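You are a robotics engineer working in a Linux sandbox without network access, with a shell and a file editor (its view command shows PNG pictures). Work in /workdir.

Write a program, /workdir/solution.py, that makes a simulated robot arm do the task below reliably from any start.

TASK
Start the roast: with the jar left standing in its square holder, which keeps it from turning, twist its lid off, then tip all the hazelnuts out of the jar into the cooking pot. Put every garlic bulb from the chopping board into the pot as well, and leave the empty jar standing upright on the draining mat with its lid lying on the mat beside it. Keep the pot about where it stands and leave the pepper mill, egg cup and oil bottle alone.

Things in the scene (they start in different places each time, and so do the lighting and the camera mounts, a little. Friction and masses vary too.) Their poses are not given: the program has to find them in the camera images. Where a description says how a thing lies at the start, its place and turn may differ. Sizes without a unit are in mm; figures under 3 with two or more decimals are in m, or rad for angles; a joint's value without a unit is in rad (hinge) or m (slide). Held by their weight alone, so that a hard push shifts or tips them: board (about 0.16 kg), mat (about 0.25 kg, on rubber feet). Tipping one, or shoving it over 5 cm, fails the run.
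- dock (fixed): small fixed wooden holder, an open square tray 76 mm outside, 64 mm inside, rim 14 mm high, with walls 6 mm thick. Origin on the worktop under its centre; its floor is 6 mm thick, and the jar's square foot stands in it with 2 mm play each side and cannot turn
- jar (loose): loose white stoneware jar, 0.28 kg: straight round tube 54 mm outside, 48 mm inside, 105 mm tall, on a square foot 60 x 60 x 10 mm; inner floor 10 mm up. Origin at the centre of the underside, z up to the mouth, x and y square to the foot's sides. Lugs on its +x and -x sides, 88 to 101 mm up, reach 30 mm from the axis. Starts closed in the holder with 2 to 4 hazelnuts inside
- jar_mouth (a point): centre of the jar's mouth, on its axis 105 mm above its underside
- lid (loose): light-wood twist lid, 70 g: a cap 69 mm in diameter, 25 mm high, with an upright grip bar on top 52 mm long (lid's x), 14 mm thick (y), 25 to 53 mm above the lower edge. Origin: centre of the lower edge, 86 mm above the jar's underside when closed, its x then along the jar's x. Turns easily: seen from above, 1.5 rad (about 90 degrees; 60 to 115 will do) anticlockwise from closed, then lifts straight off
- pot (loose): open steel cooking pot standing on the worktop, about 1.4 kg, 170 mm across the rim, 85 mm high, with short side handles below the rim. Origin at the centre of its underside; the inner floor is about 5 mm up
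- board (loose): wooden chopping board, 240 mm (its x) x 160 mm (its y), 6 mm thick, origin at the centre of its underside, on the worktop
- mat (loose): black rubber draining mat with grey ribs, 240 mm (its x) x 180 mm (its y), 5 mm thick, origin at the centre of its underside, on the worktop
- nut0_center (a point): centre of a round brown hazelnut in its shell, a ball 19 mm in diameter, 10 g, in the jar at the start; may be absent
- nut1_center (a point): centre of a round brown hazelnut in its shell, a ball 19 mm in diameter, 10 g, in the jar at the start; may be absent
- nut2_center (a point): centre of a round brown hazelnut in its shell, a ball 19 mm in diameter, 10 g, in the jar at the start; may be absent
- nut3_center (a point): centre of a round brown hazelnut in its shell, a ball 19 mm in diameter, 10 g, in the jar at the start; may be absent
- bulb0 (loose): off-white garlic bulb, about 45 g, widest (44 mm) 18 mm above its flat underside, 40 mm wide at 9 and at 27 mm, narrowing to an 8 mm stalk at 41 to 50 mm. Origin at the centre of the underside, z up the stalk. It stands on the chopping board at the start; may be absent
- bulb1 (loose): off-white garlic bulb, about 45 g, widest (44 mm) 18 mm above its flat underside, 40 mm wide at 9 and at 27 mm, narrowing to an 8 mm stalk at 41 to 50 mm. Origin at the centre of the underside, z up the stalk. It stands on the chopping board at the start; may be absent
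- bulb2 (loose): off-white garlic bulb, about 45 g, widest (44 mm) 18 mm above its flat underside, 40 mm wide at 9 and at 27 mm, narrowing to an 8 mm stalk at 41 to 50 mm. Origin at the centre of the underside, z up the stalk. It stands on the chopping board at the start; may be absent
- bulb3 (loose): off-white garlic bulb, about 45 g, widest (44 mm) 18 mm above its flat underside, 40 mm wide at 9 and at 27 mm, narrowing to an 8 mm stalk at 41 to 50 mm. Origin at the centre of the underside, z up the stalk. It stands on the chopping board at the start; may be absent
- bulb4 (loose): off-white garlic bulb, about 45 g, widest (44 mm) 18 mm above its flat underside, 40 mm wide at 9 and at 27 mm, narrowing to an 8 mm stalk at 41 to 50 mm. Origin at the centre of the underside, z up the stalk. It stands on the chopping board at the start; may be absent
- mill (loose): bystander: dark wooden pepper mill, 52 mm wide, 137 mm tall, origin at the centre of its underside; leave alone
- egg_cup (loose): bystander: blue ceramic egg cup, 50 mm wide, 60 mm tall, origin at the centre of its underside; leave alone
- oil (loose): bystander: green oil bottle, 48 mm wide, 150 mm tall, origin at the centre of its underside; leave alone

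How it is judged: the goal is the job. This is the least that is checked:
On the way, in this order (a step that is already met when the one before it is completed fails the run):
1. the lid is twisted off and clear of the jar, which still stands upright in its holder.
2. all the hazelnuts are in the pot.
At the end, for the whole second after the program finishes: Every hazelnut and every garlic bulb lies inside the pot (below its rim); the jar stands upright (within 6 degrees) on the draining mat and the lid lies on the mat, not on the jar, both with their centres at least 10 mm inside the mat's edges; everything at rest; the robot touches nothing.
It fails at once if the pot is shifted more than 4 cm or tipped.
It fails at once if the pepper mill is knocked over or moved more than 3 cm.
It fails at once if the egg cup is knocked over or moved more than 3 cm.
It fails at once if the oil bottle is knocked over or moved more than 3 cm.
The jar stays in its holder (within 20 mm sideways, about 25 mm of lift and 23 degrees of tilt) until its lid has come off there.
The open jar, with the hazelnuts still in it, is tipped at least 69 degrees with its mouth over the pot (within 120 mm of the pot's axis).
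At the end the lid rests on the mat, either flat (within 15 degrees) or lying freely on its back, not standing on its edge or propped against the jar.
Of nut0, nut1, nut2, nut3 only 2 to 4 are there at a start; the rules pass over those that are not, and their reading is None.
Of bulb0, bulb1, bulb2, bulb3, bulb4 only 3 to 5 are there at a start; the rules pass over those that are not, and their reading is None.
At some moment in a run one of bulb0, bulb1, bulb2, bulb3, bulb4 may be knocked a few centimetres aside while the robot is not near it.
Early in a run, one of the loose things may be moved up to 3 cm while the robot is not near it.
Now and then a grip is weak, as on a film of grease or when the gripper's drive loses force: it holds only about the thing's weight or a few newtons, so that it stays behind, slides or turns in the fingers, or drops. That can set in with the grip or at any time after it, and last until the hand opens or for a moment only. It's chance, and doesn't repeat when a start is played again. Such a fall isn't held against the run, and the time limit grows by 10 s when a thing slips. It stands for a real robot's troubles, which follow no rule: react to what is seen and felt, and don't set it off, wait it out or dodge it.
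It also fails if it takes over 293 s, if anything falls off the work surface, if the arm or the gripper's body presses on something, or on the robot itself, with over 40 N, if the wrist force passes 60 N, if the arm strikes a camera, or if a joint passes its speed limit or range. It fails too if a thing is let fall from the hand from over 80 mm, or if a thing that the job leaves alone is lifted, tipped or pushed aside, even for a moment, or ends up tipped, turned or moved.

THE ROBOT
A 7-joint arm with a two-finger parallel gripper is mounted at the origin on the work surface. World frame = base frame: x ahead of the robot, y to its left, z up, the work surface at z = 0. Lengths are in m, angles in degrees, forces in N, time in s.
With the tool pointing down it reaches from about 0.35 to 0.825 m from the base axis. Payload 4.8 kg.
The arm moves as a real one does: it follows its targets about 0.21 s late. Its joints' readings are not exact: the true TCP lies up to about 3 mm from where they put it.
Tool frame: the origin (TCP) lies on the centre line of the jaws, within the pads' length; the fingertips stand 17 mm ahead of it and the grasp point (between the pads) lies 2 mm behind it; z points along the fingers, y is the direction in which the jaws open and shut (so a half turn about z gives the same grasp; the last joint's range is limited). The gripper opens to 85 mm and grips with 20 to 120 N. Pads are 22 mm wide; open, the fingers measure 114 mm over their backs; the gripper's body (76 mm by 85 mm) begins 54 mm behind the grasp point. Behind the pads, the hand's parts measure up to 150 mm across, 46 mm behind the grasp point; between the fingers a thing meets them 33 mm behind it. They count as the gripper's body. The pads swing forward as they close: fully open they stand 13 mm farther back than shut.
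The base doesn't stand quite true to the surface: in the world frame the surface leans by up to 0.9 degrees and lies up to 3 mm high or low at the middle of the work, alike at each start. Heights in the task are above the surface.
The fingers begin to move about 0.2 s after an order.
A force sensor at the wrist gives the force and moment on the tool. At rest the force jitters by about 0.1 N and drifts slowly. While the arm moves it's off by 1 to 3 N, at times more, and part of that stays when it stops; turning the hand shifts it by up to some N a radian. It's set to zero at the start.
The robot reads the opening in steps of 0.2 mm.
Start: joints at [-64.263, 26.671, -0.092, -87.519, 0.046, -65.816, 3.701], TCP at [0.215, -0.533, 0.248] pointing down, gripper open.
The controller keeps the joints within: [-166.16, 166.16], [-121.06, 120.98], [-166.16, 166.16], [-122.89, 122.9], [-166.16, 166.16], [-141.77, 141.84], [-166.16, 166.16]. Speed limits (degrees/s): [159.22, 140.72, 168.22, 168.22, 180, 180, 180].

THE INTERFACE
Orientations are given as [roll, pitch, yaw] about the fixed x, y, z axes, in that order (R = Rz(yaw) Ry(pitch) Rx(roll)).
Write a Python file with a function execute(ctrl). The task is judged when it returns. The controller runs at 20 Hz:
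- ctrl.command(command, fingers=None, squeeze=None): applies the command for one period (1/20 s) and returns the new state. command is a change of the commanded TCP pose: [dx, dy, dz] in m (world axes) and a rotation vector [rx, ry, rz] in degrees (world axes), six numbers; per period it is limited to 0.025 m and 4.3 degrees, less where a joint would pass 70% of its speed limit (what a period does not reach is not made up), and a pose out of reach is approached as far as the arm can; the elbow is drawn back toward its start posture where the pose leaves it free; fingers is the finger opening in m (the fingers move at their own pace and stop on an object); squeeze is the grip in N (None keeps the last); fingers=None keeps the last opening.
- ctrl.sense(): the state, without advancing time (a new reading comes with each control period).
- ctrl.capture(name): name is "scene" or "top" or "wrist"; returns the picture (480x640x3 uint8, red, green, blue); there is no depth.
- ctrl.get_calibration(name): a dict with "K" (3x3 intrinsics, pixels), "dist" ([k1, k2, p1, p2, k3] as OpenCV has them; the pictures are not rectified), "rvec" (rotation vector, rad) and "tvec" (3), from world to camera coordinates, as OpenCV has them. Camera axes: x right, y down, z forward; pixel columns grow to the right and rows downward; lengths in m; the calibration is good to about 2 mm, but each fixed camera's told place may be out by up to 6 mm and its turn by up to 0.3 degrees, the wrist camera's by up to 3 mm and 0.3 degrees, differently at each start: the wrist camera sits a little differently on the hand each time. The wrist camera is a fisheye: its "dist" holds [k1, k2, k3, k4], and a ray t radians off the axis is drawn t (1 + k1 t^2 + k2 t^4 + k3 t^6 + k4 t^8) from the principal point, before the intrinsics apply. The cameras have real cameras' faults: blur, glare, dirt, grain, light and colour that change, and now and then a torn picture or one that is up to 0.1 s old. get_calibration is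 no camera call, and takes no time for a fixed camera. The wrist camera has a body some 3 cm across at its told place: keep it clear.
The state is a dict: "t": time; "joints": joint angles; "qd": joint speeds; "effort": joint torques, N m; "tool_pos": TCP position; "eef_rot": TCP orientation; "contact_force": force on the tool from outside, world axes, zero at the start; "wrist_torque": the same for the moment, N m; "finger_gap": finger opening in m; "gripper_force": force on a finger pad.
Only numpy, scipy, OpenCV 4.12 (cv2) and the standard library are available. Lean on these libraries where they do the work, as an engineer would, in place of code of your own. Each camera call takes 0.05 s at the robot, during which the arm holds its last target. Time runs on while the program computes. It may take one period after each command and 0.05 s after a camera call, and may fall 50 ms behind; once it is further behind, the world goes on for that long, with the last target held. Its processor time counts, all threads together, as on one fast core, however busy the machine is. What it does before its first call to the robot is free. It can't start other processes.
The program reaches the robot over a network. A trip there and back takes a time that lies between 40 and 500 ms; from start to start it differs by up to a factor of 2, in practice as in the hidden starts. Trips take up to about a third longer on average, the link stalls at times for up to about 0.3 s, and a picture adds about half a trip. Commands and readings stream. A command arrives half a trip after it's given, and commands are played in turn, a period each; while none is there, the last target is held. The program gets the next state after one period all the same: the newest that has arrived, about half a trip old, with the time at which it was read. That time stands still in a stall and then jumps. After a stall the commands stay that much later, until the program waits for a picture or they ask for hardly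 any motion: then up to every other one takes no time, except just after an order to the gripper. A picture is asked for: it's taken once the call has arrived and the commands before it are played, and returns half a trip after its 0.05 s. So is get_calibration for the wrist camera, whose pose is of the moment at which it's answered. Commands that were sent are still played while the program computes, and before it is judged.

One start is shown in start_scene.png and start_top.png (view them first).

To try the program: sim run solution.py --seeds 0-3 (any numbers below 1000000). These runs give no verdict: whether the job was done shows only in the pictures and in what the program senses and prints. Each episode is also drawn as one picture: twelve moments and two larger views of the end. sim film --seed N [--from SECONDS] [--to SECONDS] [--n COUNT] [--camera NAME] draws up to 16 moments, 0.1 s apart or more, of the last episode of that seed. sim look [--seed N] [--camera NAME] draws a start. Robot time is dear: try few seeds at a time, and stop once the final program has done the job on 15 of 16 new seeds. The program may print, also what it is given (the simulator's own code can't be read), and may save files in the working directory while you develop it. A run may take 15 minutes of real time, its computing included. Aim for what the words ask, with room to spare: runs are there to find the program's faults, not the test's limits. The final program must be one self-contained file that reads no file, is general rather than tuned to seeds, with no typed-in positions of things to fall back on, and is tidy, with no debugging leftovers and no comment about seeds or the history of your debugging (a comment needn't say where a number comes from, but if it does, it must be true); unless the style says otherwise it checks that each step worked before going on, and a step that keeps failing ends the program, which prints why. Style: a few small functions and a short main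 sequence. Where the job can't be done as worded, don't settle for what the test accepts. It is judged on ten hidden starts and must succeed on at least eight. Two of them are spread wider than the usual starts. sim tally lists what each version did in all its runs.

View /workdir/start_scene.png

View /workdir/start_top.png

```bash
cd /workdir; ls -la; sim --help; sim run --help; sim film --help; sim look --help; nproc; python3 -V; python3 -c "import scipy,numpy;print(scipy.__version__,numpy.__version__)"; pip list 2>/dev/null
```

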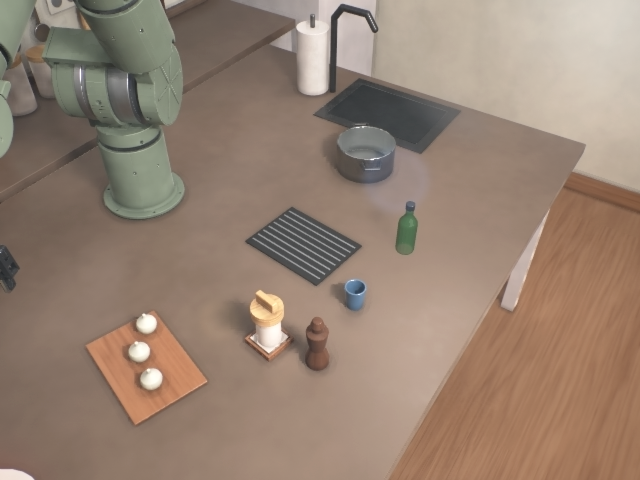

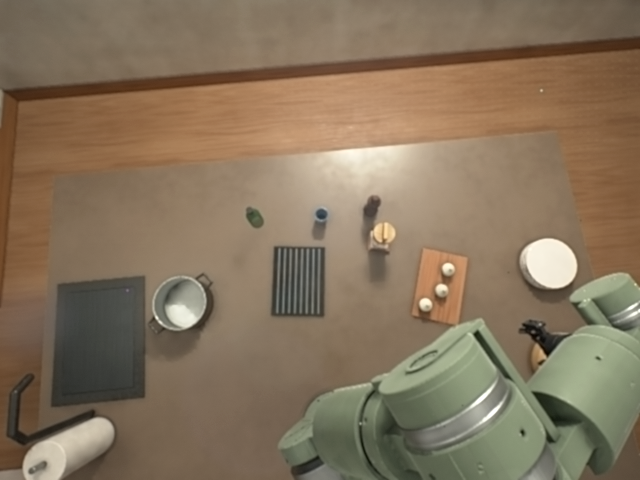

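```text
total 612
drwxr-xr-x  3 agent agent   4096 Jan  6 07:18 .
drwxr-xr-x 23 root  root    4096 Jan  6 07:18 ..
drwxr-xr-x  2 agent agent   4096 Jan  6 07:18 pics
-rw-r--r--  1 agent agent 302518 Jan  1  1970 start_scene.png
-rw-r--r--  1 agent agent 310862 Jan  1  1970 start_top.png
usage: sim [-h] {run,look,film,tally} ...

positional arguments:
  {run,look,film,tally}

options:
  -h, --help            show this help message and exit
usage: sim run [-h] [--seeds SEEDS] [--film] program

positional arguments:
  program

options:
  -h, --help     show this help message and exit
  --seeds SEEDS
  --film
usage: sim film [-h] [--seed SEED] [--from START] [--to STOP] [--n N]
                [--camera CAMERA]

options:
  -h, --help       show this help message and exit
  --seed SEED
  --from START
  --to STOP
  --n N
  --camera CAMERA
usage: sim look [-h] [--seed SEED] [--camera CAMERA]

options:
  -h, --help       show this help message and exit
  --seed SEED
  --camera CAMERA
4
Python 3.13.15
1.16.1 2.3.5
```

```bash
cd /workdir; ls pics; mkdir -p d; cat > probe.py <<'E'
import numpy as np, cv2, pickle, time
def execute(ctrl):
    s=ctrl.sense(); print(s)
    out={}
    for n in ["scene","top","wrist"]:
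        im=ctrl.capture(n); c=ctrl.get_calibration(n); out[n]=(im,c); print(n,c, ctrl.sense()['t'])
        R=cv2.Rodrigues(np.array(c['rvec'],float))[0]; print('pos',-R.T@np.array(c['tvec']).ravel(), R)
    out['s']=s
    pickle.dump(out,open('/workdir/d/p%d.pkl'%(time.time()*1000),'wb'))
E
time sim run probe.py --seeds 0; ls d pics; sim look --seed 1; sim look --seed 1 --camera wrist
```

```text
seed 0: ran (1.87 s)
  peaks (forces smoothed over 0.04 s; joint_speed as a share of its limit): {'wrist_N': 0.03, 'joint_speed': 0.0}
  printed:
    {'t': 0.0, 'joints': array([-6.42638384e+01,  2.67118168e+01, -8.47632663e-02, -8.75584077e+01,
            4.94284657e-02, -6.58191475e+01,  3.70380755e+00]), 'qd': array([-0.05872881, -0.02164202, -0.04591292, -0.01002407,  0.00541841,
            0.06862924,  0.01578249]), 'effort': array([-5.40165678e-01, -9.68762627e+01, -4.82375593e+00,  3.81438109e+01,
           -1.24333772e+00,  1.15649566e-02,  1.10728507e-02]), 'tool_pos': array([ 0.21467278, -0.53291729,  0.24760018]), 'eef_rot': array([-1.79998824e+02,  8.96042359e-02, -6.80614961e+01]), 'contact_force': array([0., 0., 0.]), 'wrist_torque': array([-0.00146493, -0.00094757, -0.00220349]), 'gripper_force': 0.0, 'finger_gap': 0.08537399999999999}
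    scene {'K': array([[601.4,   0. , 327.4],
           [  0. , 601.4, 242.9],
           [  0. ,   0. ,   1. ]]), 'dist': array([0.0317, 0.    , 0.    , 0.    , 0.    ]), 'rvec': array([ 2.24983113,  0.67168688, -0.27776238]), 'tvec': array([-0.48616251, -0.14494988,  1.69533697])} 0.1333
    pos [ 1.12504291 -0.85261598  1.06717212] [[ 0.83812017  0.54543041  0.00776261]
     [ 0.38064515 -0.57459595 -0.72453348]
     [-0.39072223  0.61020092 -0.68919589]]
    top {'K': array([[349.69333333,   0.        , 320.84666667],
           [  0.        , 349.48      , 244.40666667],
           [  0.        ,   0.        ,   1.        ]]), 'dist': array([0., 0., 0., 0., 0.]), 'rvec': array([ 2.07443448, -2.128095  ,  0.23211627]), 'tvec': array([0.01512515, 0.58643201, 1.10083822])} 0.3
    pos [ 3.27747757e-01 -8.58661789e-04  1.20356002e+00] [[-2.47998521e-02 -9.99671130e-01 -6.52683487e-03]
     [-9.74758002e-01  2.56298573e-02 -2.21788071e-01]
     [ 2.21882413e-01  8.61773165e-04 -9.75073050e-01]]
    wrist {'K': array([[419.3,   0. , 319.5],
           [  0. , 419. , 239.5],
           [  0. ,   0. ,   1. ]]), 'dist': array([-0.012,  0.   ,  0.   ,  0.   ]), 'rvec': array([-0.57887956,  2.98187993,  0.49840262]), 'tvec': array([0.01728127, 0.50173548, 0.56651369])} 0.5417
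    pos [ 0.26275167 -0.60431784  0.37247337] [[-9.27327426e-01 -3.74250624e-01  5.61739149e-04]
     [-3.53725350e-01  8.76957670e-01  3.25305428e-01]
     [-1.22238381e-01  3.01465944e-01 -9.45608832e-01]]
1 run
d:
p1799219938740.pkl

pics:
picture: /workdir/pics/look_1.png
picture: /workdir/pics/look_2.png

real	0m8.364s
user	0m0.050s
sys	0m0.004s
```

```bash
cd /workdir; cat > probe.py <<'E'
import numpy as np, cv2, pickle, time
def execute(ctrl):
    s=ctrl.sense()
    out={}
    for n in ["scene","top","wrist"]:
        im=ctrl.capture(n); c=ctrl.get_calibration(n); out[n]=(im,c)
    out['s']=s
    pickle.dump(out,open('/workdir/d/p%d.pkl'%(time.time()*1000),'wb'))
E
sim run probe.py --seeds 1-15 | grep -c ran; ls d pics; cat > mont.py <<'E'
import pickle,glob,cv2,numpy as np
fs=sorted(glob.glob('d/p*.pkl'))
D=[pickle.load(open(f,'rb')) for f in fs]
for n in ['top','scene','wrist']:
    ims=[d[n][0][...,::-1] for d in D]
    for k in range(0,16,8 if n!='wrist' else 16):
        m=np.vstack([np.hstack(ims[k+i:k+i+2]) for i in range(0,8,2)]); cv2.imwrite(f'm_{n}{k}.png',m)
E
python3 mont.py
```

View /workdir/m_top0.png

View /workdir/m_scene0.png

View /workdir/pics/look_2.png

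```text
15
d:
p1799219938740.pkl
p1799219960039.pkl
p1799219960912.pkl
p1799219961857.pkl
p1799219961878.pkl
p1799219967966.pkl
p1799219969092.pkl
p1799219970040.pkl
p1799219970917.pkl
p1799219976460.pkl
p1799219976928.pkl
p1799219978410.pkl
p1799219979177.pkl
p1799219984145.pkl
p1799219984600.pkl
p1799219986147.pkl

pics:
look_1.png
look_2.png
```

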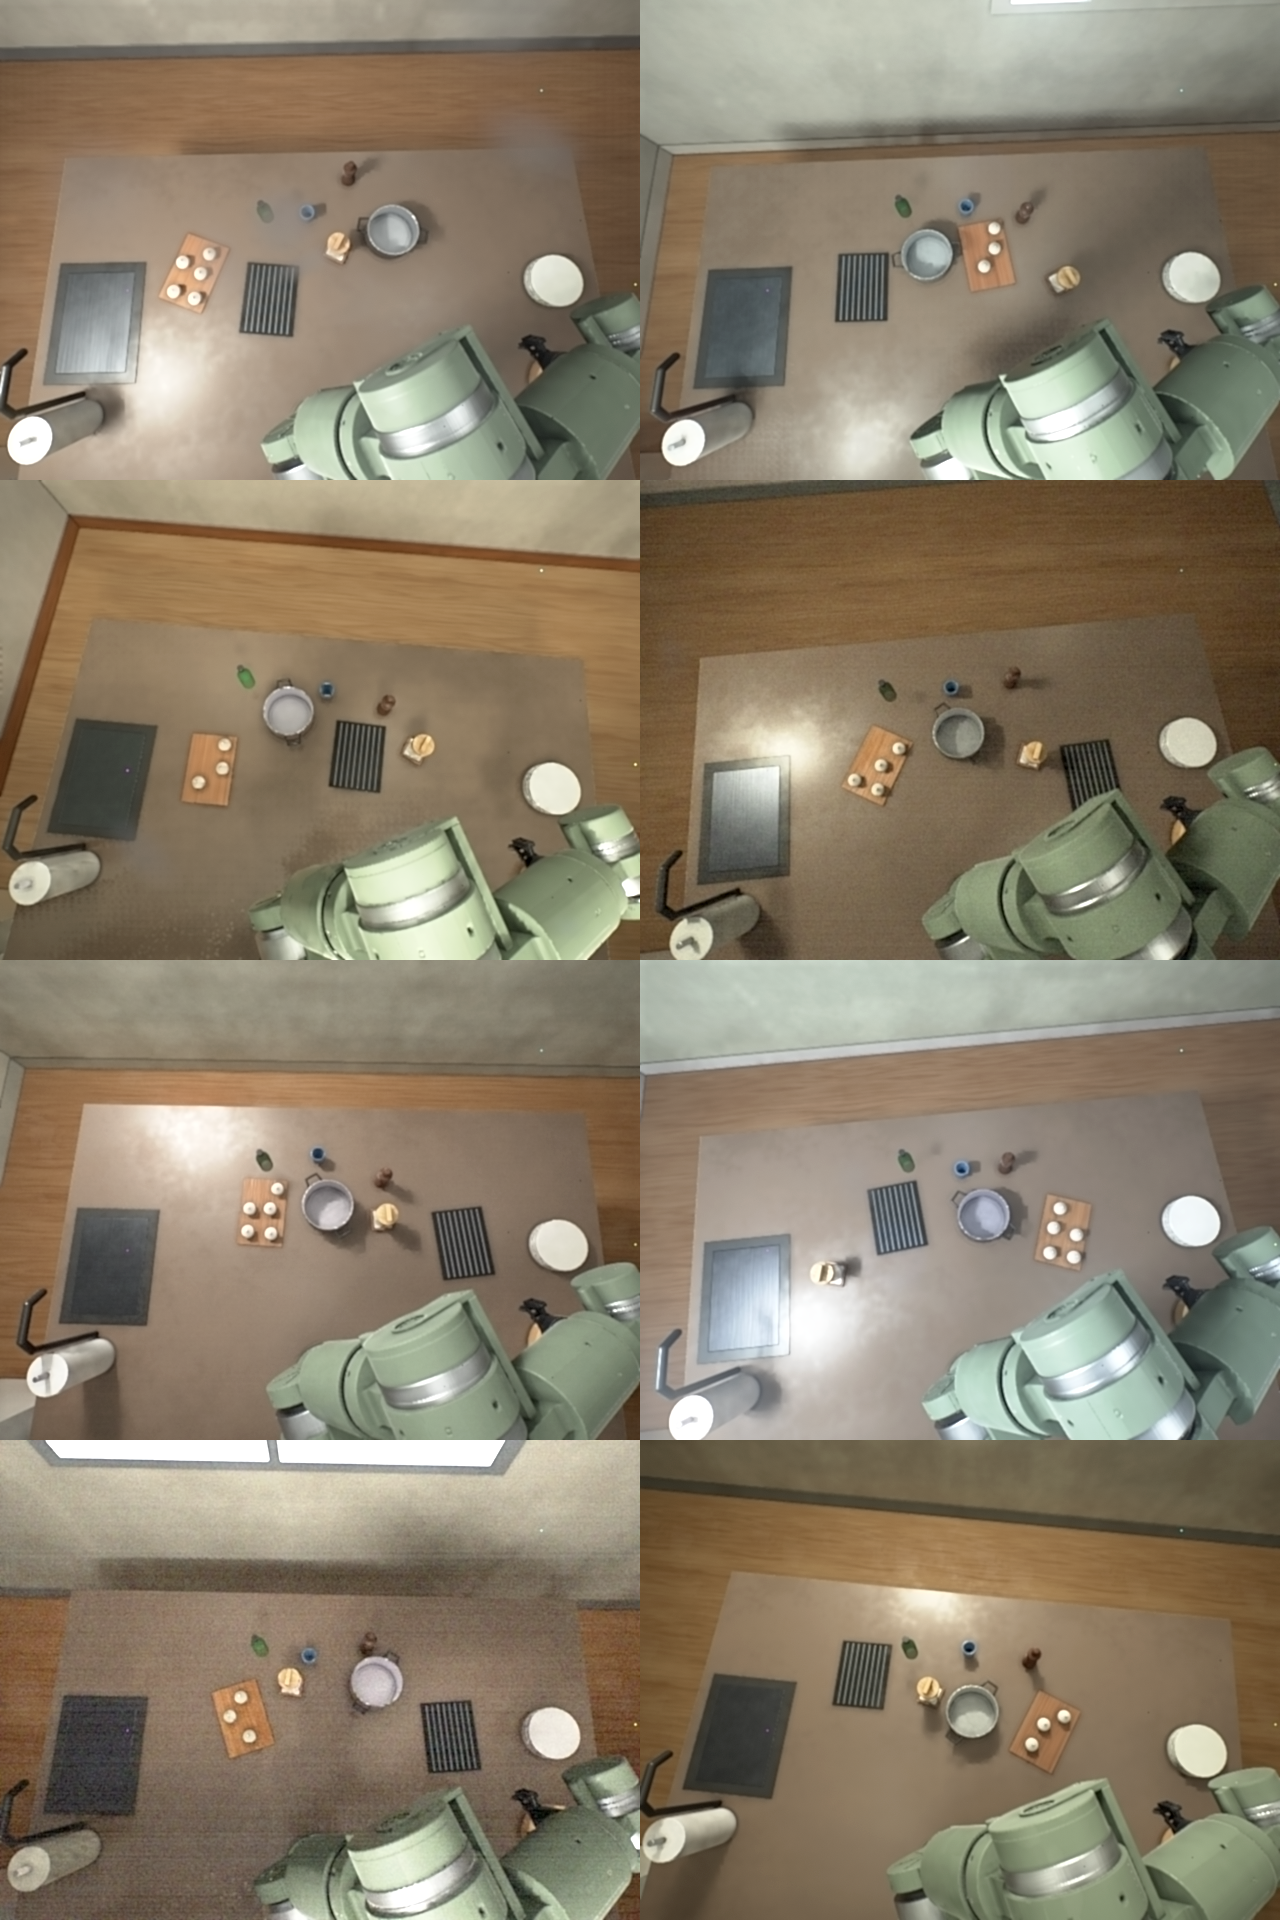

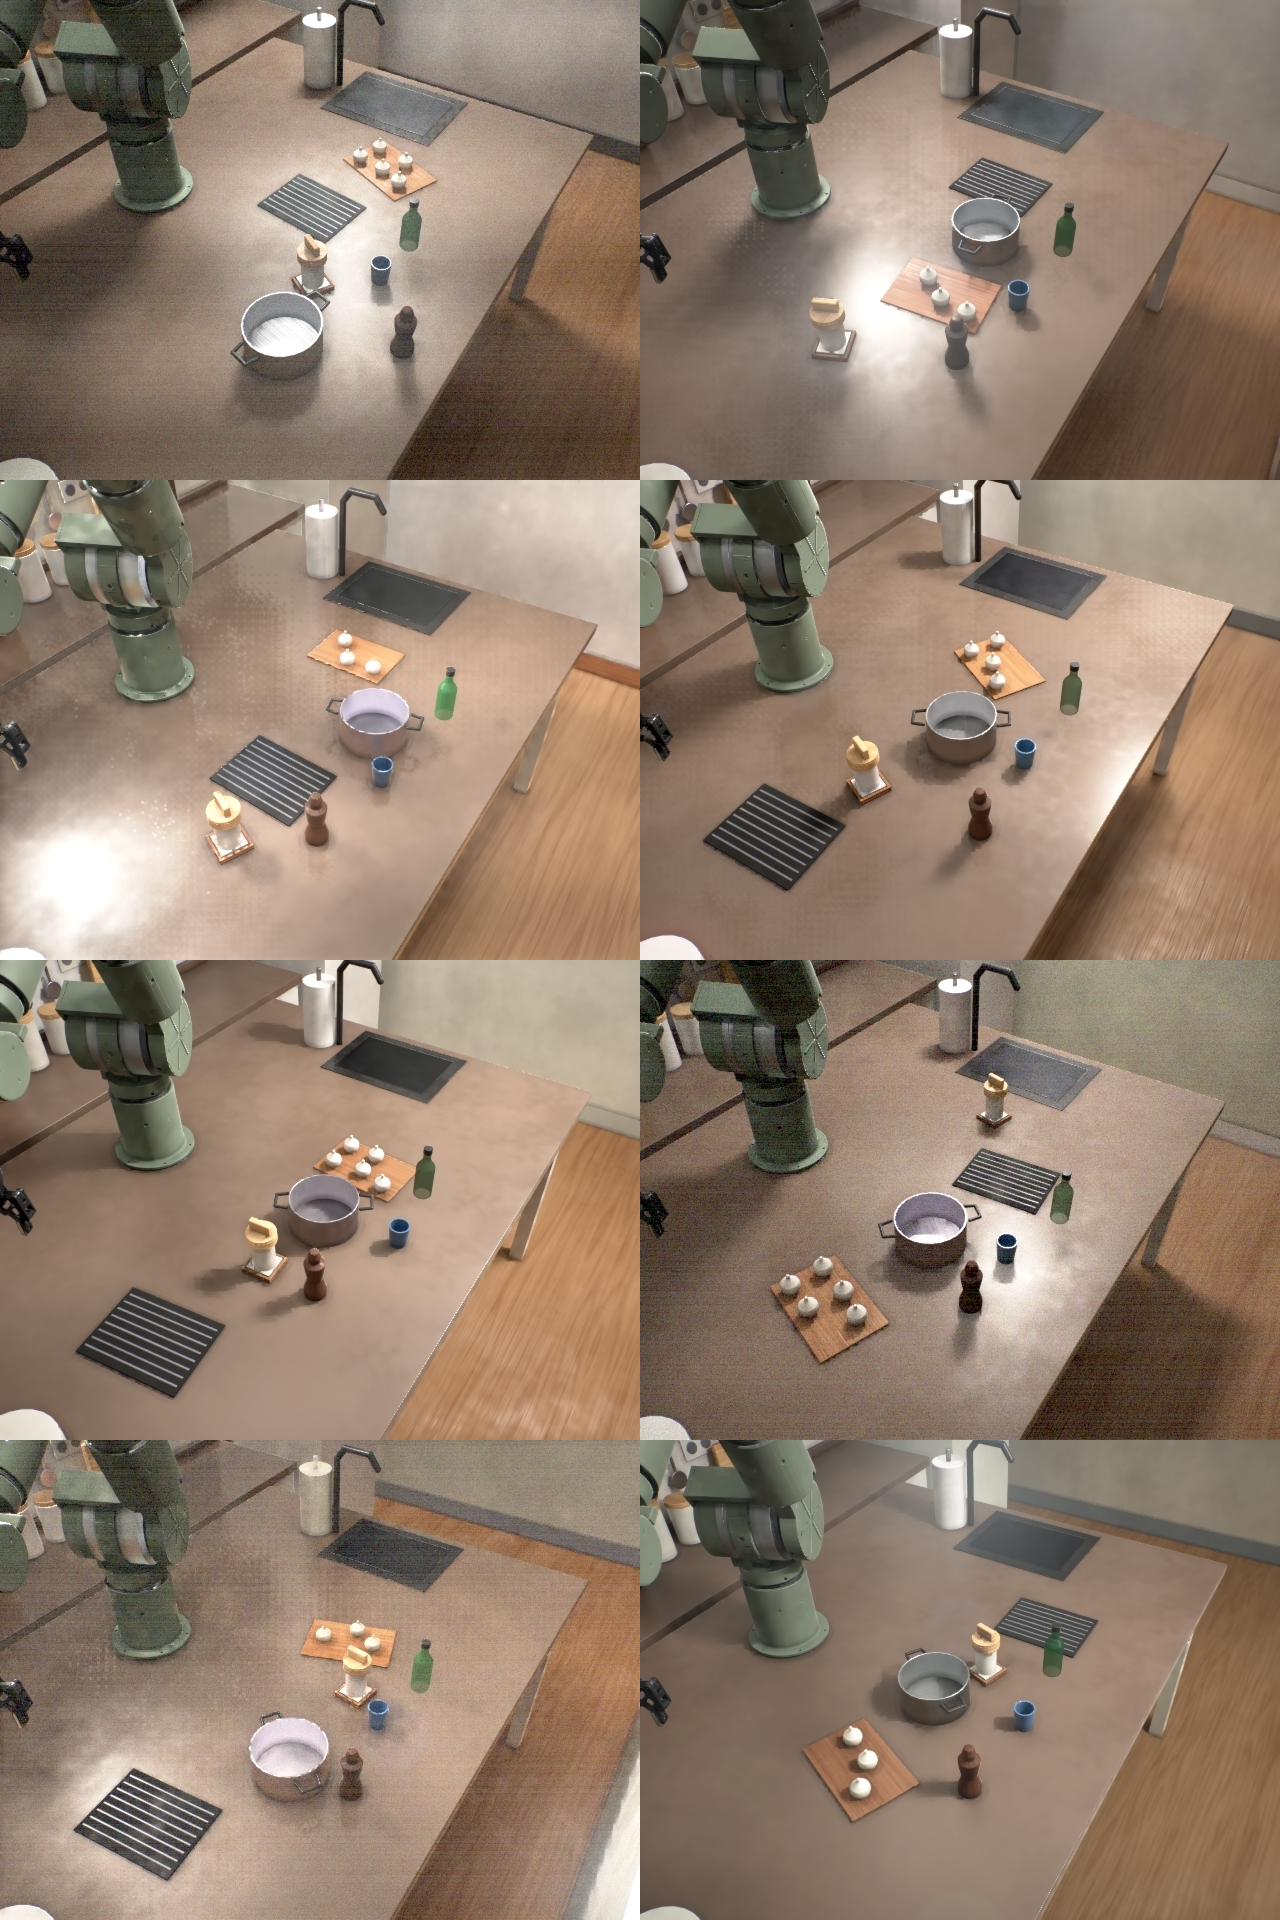

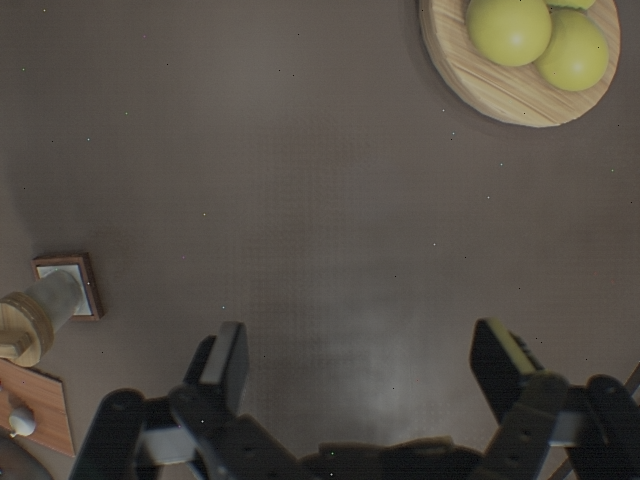

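```bash
cd /workdir; cat > ortho.py <<'E'
import pickle,glob,cv2,numpy as np
fs=sorted(glob.glob('d/p*.pkl'))
D=[pickle.load(open(f,'rb')) for f in fs]
def ortho(im,c,z,res=0.0025):
    X,Y=np.meshgrid(np.arange(0.15,1.05,res),np.arange(-0.75,0.8,res),indexing='ij')
    P=np.stack([X,Y,0*X+z],-1).reshape(-1,3)
    uv=cv2.projectPoints(P,c['rvec'],c['tvec'],c['K'],c['dist'])[0].reshape(*X.shape,2).astype('f4')
    return cv2.remap(im,uv[...,0],uv[...,1],cv2.INTER_LINEAR)[::-1,::-1,::-1]
for k in (8,12):
  cv2.imwrite(f'o{k}.png',np.vstack([np.hstack([ortho(*d[n],0.0) for n in('top','scene')]) for d in D[k:k+4]]))
E
python3 ortho.py
```

View /workdir/o8.png

View /workdir/o12.png

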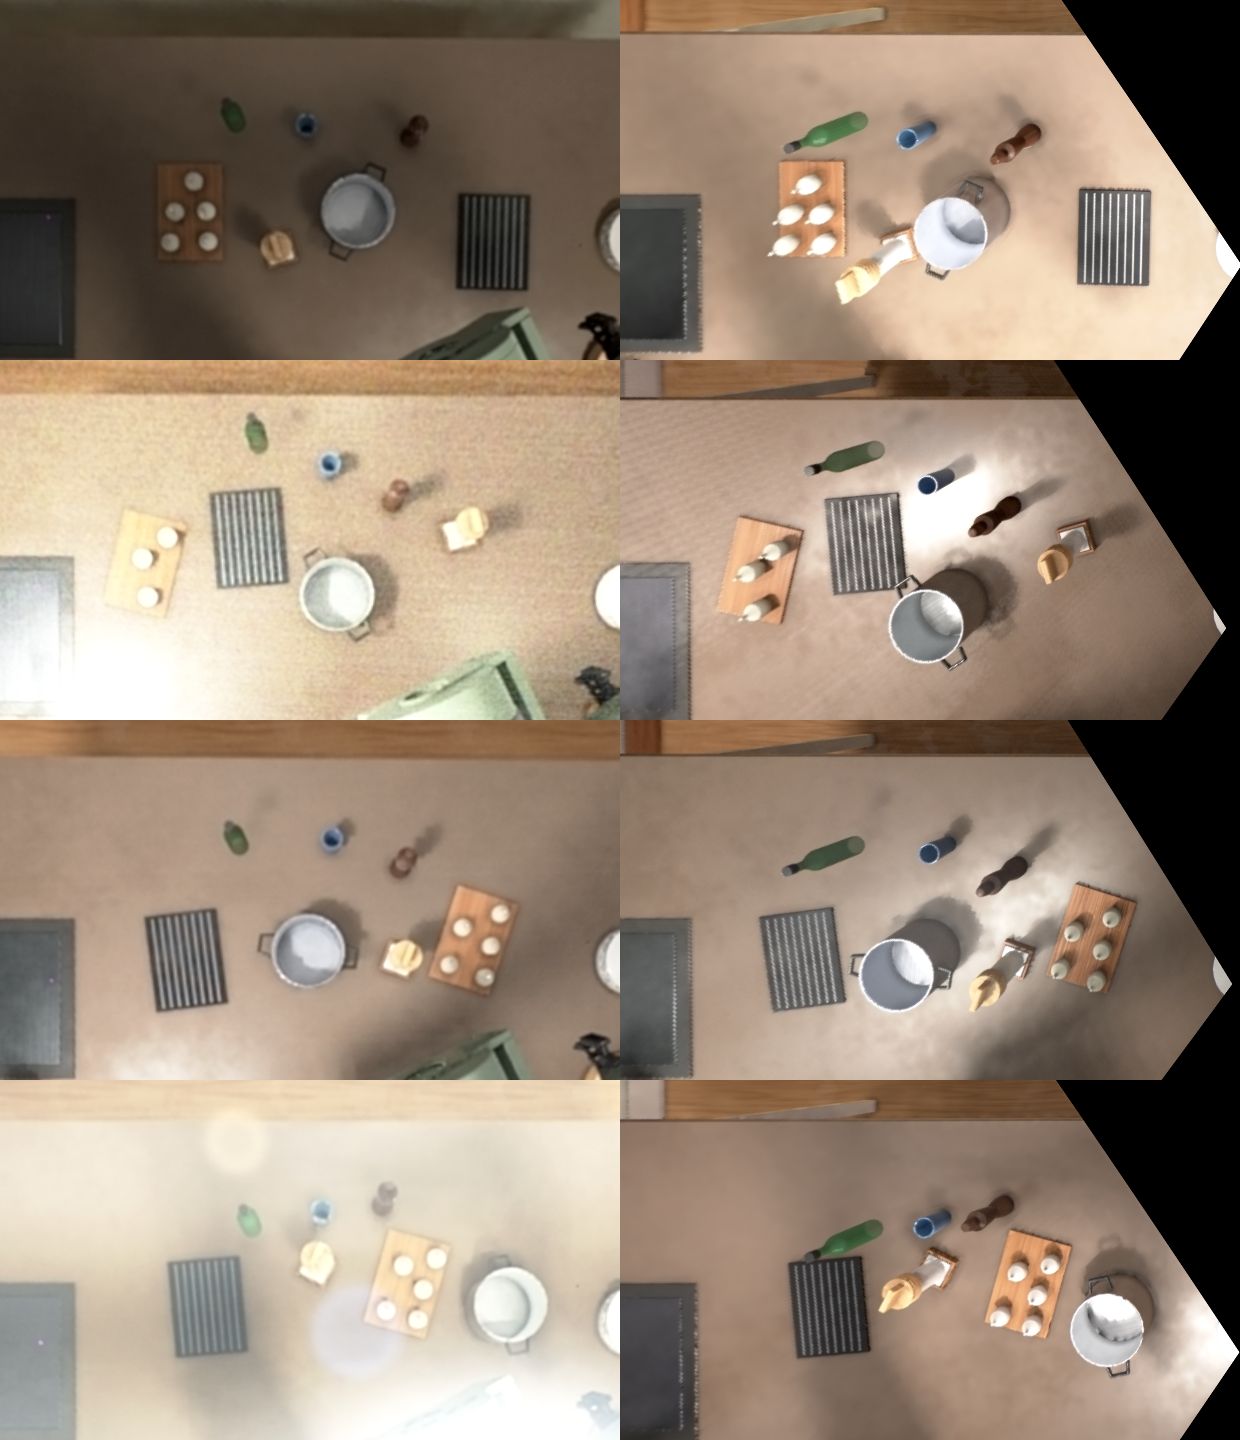

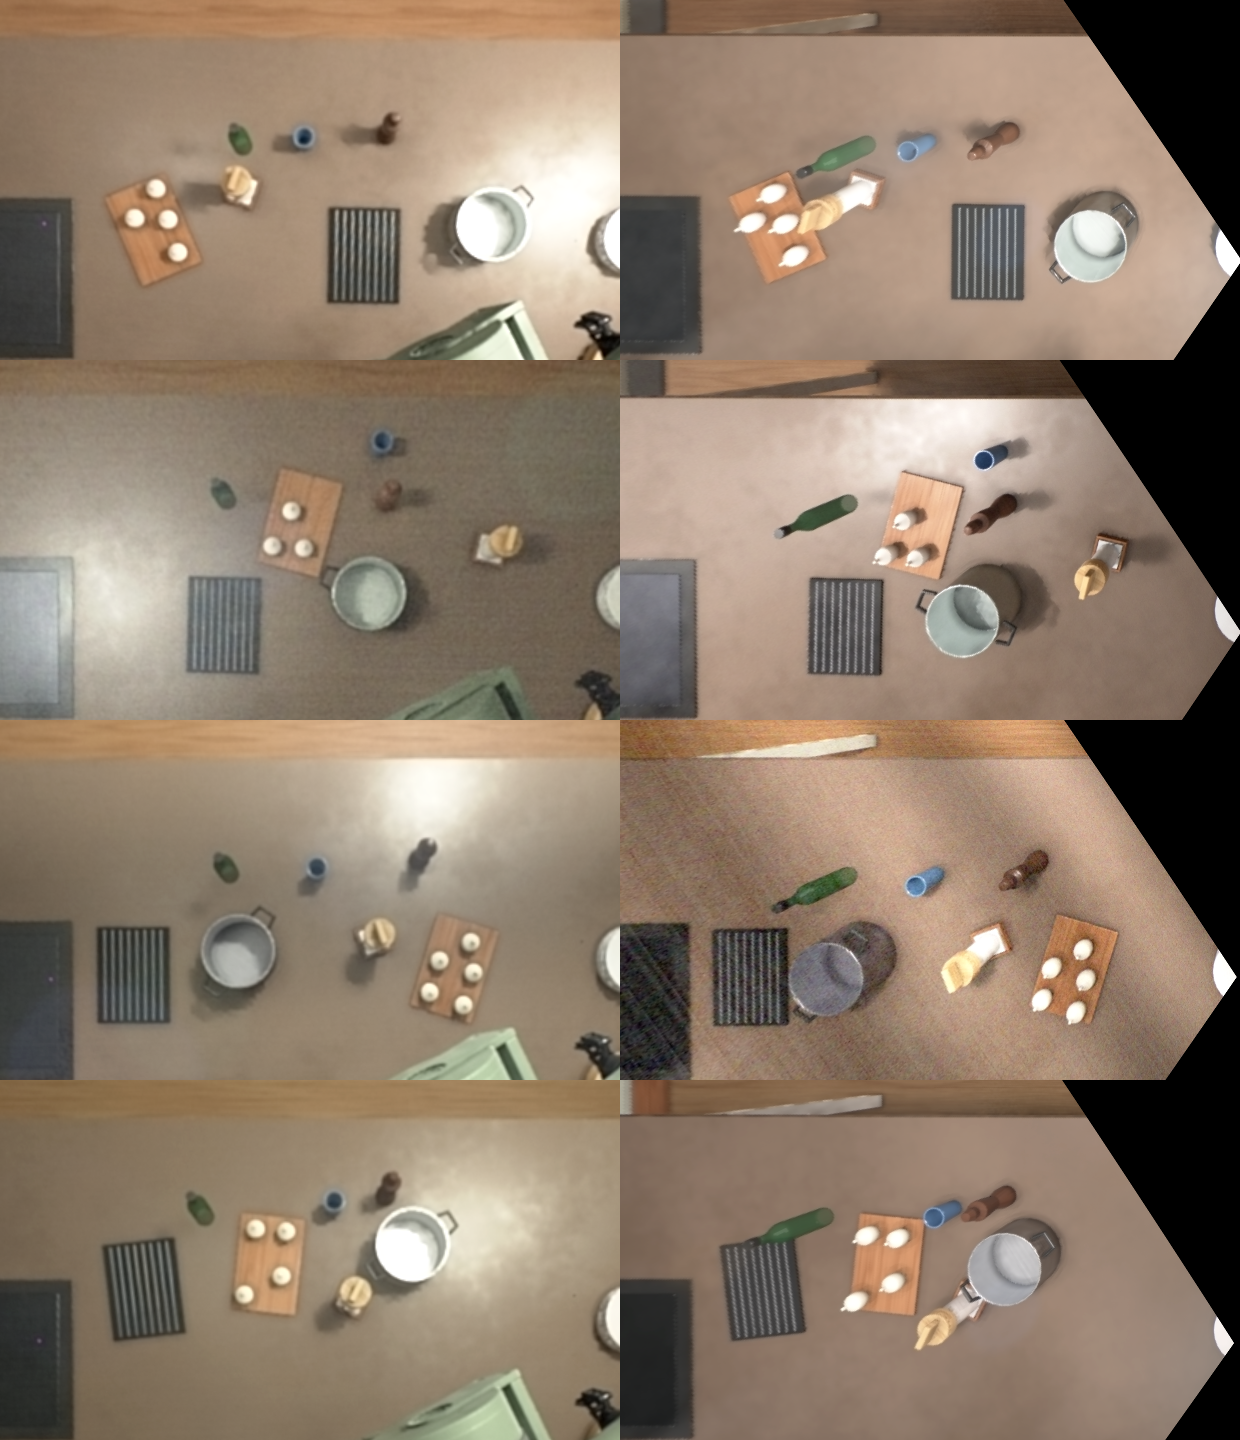

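```bash
cd /workdir; cat > vis.py <<'E'
import numpy as np, cv2
from scipy.optimize import minimize
from scipy.spatial.transform import Rotation as Rot

class View:
    def __init__(s, image, cal):
        s.image=image
        s.K, s.dist = np.array(cal["K"],float), np.ravel(cal["dist"])
        s.R, s.t = Rot.from_rotvec(np.ravel(cal["rvec"])).as_matrix(), np.ravel(cal["tvec"])
        s.eye=-s.R.T@s.t
        clean=cv2.GaussianBlur(image,(0,0),0.9)
        s.lab=cv2.cvtColor(clean.astype('f4')/255,cv2.COLOR_RGB2Lab)
    def project(s,P):
        c=(np.asarray(P,float)@s.R.T+s.t).reshape(1,-1,3)
        if len(s.dist)==4: return cv2.fisheye.projectPoints(c,np.zeros(3),np.zeros(3),s.K,s.dist)[0][0]
        xy=c[0,:,:2]/c[0,:,2:]; r2=(xy**2).sum(1,keepdims=True)
        return xy*(1+s.dist[0]*r2)*np.diag(s.K)[:2]+s.K[:2,2]
    def sample(s,uv):
        return cv2.remap(s.lab,uv.astype('f4'),None,cv2.INTER_LINEAR,borderMode=cv2.BORDER_REPLICATE)

def lathe(*prof):
    a=np.linspace(0,2*np.pi,36,endpoint=False)
    return np.vstack([np.c_[r*np.cos(a),r*np.sin(a),0*a+z] for r,z in prof])/1000
def box(l,w,z0,z1):
    return np.array([[x*l/2,y*w/2,z] for x in(-1,1) for y in(-1,1) for z in (z0,z1)])/1000
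def outline(view,P,n=48):
    h=cv2.convexHull(view.project(P).astype('f4'))[:,0]
    h=np.vstack([h,h[:1]]); d=np.diff(h,axis=0); L=np.linalg.norm(d,axis=1); s=np.r_[0,np.cumsum(L)]
    t=(np.arange(n)+.5)/n*s[-1]; i=np.searchsorted(s,t)-1
    u=d[i]/L[i,None]
    return h[i]+u*(t-s[i])[:,None], np.c_[u[:,1],-u[:,0]]
DARK=(-.5,0,0); WHITE=(.4,-.4,-.3); ORANGE=(0,.7,.7); YELLOW=(.15,-.2,.9); GREEN=(-.1,-1,0); BLUE=(-.1,0,-1); BROWN=(-.4,.5,0); STEEL=(0,-.4,-.9)
M=dict(
 mat=[(box(240,180,0,5),DARK)],
 board=[(box(240,160,0,6),ORANGE)],
 pot=[(lathe((86,85)),STEEL),(lathe((86,85)),None),(lathe((82,0),(86,85)),None)],
 lid=[(lathe((34.5,86),(34.5,111)),YELLOW),(lathe((34.5,86),(34.5,111)),None),(lathe((40,7)),None)],
 mill=[(lathe((26,0),(26,20),(22,105),(10,137)),BROWN)],
 oil=[(lathe((24,0),(24,90),(10,125)),GREEN)],
 cup=[(lathe((20,0),(25,60)),BLUE)],
)
def score(views,model,pose,shifts,gap=2.,soft=5.):
    R=Rot.from_euler('z',pose[3]).as_matrix(); tot=0
    for v in views:
        for P,col in model:
            W=P@R.T+pose[:3]
            uv,n=outline(v,W); c=W.mean(0)
            uv=uv+(v.project(c+shifts)-v.project(c))[:,None]
            d=v.sample(uv-gap*n)-v.sample(uv+gap*n)
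            d=np.linalg.norm(d*np.float32([.4,1,1]),axis=2) if col is None else d@np.float32(col)
            tot=tot+np.tanh(d/soft).mean(1)
    return tot/len(views)/len(model)
def scan(views,model,yaws=(0,),tile=.1,step=.005):
    g=np.arange(-tile/2,tile/2,step); sh=np.array([[x,y,0] for x in g for y in g]); out=[]
    for x in np.arange(.35,.96,tile):
        for y in np.arange(-.6,.61,tile):
            for a in yaws:
                s=score(views,model,np.array([x,y,0,a]),sh); i=s.argmax(); out.append([s[i],*(sh[i]+[x,y,0]),a])
    out=np.array(out); return out[np.argsort(-out[:,0])]
if __name__=='__main__':
    import pickle,glob,time
    cv2.setNumThreads(1)
    D=[pickle.load(open(f,'rb')) for f in sorted(glob.glob('d/p*.pkl'))]; ims=[]
    for k,d in enumerate(D):
        V=[View(*d[n]) for n in('top','scene')]; im=V[1].image[...,::-1].copy(); t=time.time(); line=''
        for n,m in M.items():
            o=scan(V,m,np.radians(np.arange(-90,90,7.5)),step=.007) if n in('mat','board') else scan(V,m)
            b=o[0]; sec=o[np.hypot(*(o[:,1:3]-b[1:3]).T)>.06][0]
            line+=f'{n} {b[0]:.2f}/{sec[0]:.2f} ({b[1]:.2f},{b[2]:.2f}) '
            for P,_ in m:
                for u in outline(V[1],P@Rot.from_euler('z',b[4]).as_matrix().T+b[1:4])[0]: cv2.circle(im,tuple(int(x) for x in u),1,(0,0,255),-1)
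        print(k,line,round(time.time()-t,1)); ims.append(im[100:440,60:500])
    cv2.imwrite('m.png',np.vstack([np.hstack(ims[i:i+4]) for i in range(0,16,4)]))
E
OMP_NUM_THREADS=1 python3 vis.py
```

View /workdir/m.png

```text
0 mat 0.80/0.36 (0.41,0.18) board 0.65/0.37 (0.51,0.45) pot 0.81/0.56 (0.62,-0.24) lid 0.71/0.63 (0.56,-0.05) mill 0.87/0.56 (0.84,-0.11) oil 0.67/0.37 (0.70,0.19) cup 0.84/0.56 (0.70,0.05)  9.4
1 mat 0.79/0.36 (0.47,0.36) board 0.80/0.49 (0.57,-0.08) pot 0.78/0.48 (0.55,0.12) lid 0.85/0.53 (0.45,-0.33) mill 0.65/0.63 (0.73,0.21) oil 0.93/0.48 (0.73,0.21) cup 0.97/0.52 (0.73,-0.02)  8.7
2 mat 0.89/0.38 (0.50,-0.12) board 0.81/0.41 (0.41,0.40) pot 0.87/0.55 (0.62,0.14) lid 0.87/0.60 (0.53,-0.32) mill 0.77/0.35 (0.68,-0.20) oil 0.98/0.47 (0.73,0.30) cup 0.96/0.55 (0.71,0.01)  9.7
3 mat 0.64/0.48 (0.38,-0.43) board 0.76/0.41 (0.49,0.31) pot 0.84/0.53 (0.56,0.01) lid 0.88/0.60 (0.45,-0.22) mill 0.81/0.70 (0.74,-0.20) oil 0.79/0.52 (0.73,0.25) cup 0.95/0.68 (0.72,0.02)  9.2
4 mat 0.92/0.42 (0.46,-0.47) board 0.61/0.37 (0.55,0.23) pot 0.87/0.51 (0.57,0.00) lid 0.92/0.57 (0.53,-0.19) mill 0.82/0.72 (0.72,0.23) oil 0.89/0.54 (0.72,0.23) cup 0.98/0.64 (0.75,0.04)  9.8
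5 mat 0.96/0.47 (0.57,0.23) board 0.65/0.37 (0.46,-0.35) pot 0.90/0.54 (0.53,-0.07) lid 0.79/0.55 (0.39,0.46) mill 0.86/0.71 (0.71,-0.18) oil 0.91/0.35 (0.75,0.18) cup 0.97/0.53 (0.71,-0.02)  8.8
6 mat 0.84/0.36 (0.43,-0.45) board 0.90/0.57 (0.48,0.27) pot 0.86/0.58 (0.60,-0.19) lid 0.82/0.58 (0.60,0.11) mill 0.73/0.31 (0.74,-0.16) oil 0.96/0.52 (0.72,0.22) cup 0.98/0.61 (0.69,0.04)  8.1
7 mat 0.89/0.39 (0.60,0.38) board 0.85/0.44 (0.46,-0.27) pot 0.81/0.50 (0.49,-0.02) lid 0.82/0.51 (0.55,0.14) mill 0.88/0.49 (0.70,-0.21) oil 0.92/0.50 (0.69,0.22) cup 0.98/0.52 (0.72,0.01)  10.0
8 mat 0.73/0.35 (0.46,-0.44) board 0.59/0.39 (0.52,0.32) pot 0.80/0.48 (0.52,-0.10) lid 0.85/0.53 (0.42,0.10) mill 0.73/0.33 (0.71,-0.23) oil 0.89/0.41 (0.74,0.20) cup 0.92/0.39 (0.72,0.03)  9.6
9 mat 0.78/0.39 (0.60,0.18) board 0.56/0.37 (0.53,0.44) pot 0.91/0.62 (0.45,-0.04) lid 0.78/0.55 (0.60,-0.35) mill 0.93/0.65 (0.68,-0.18) oil 0.86/0.46 (0.82,0.15) cup 0.97/0.75 (0.76,-0.02)  7.5
10 mat 0.97/0.36 (0.45,0.33) board 0.75/0.44 (0.50,-0.38) pot 0.88/0.49 (0.47,0.03) lid 0.84/0.54 (0.45,-0.20) mill 0.88/0.71 (0.68,-0.20) oil 0.90/0.43 (0.73,0.20) cup 0.98/0.52 (0.74,-0.03)  9.0
11 mat 0.82/0.44 (0.48,0.28) board 0.66/0.44 (0.53,-0.22) pot 0.74/0.43 (0.48,-0.45) lid 0.82/0.55 (0.58,0.00) mill 0.78/0.47 (0.73,-0.16) oil 0.93/0.41 (0.67,0.16) cup 0.94/0.63 (0.70,-0.01)  9.7
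12 mat 0.78/0.35 (0.41,-0.12) board 0.79/0.42 (0.48,0.41) pot 0.72/0.51 (0.48,-0.41) lid 0.89/0.54 (0.57,0.19) mill 0.70/0.40 (0.72,-0.18) oil 0.94/0.49 (0.68,0.18) cup 0.98/0.65 (0.69,0.03)  7.0
13 mat 0.93/0.39 (0.38,0.23) board 0.79/0.52 (0.63,0.05) pot 0.81/0.45 (0.45,-0.12) lid 0.88/0.52 (0.57,-0.43) mill 0.77/0.77 (0.69,0.22) oil 0.81/0.46 (0.69,0.23) cup 0.95/0.50 (0.82,-0.15)  9.1
14 mat 0.87/0.40 (0.41,0.46) board 0.61/0.39 (0.43,-0.34) pot 0.85/0.53 (0.46,0.19) lid 0.89/0.57 (0.50,-0.14) mill 0.83/0.52 (0.69,-0.25) oil 0.87/0.48 (0.66,0.22) cup 0.94/0.50 (0.66,0.00)  8.4
15 mat 0.90/0.42 (0.53,0.44) board 0.76/0.45 (0.59,0.13) pot 0.85/0.52 (0.62,-0.22) lid 0.90/0.59 (0.50,-0.08) mill 0.88/0.36 (0.76,-0.17) oil 0.90/0.59 (0.71,0.28) cup 0.97/0.58 (0.72,-0.04)  9.2
```

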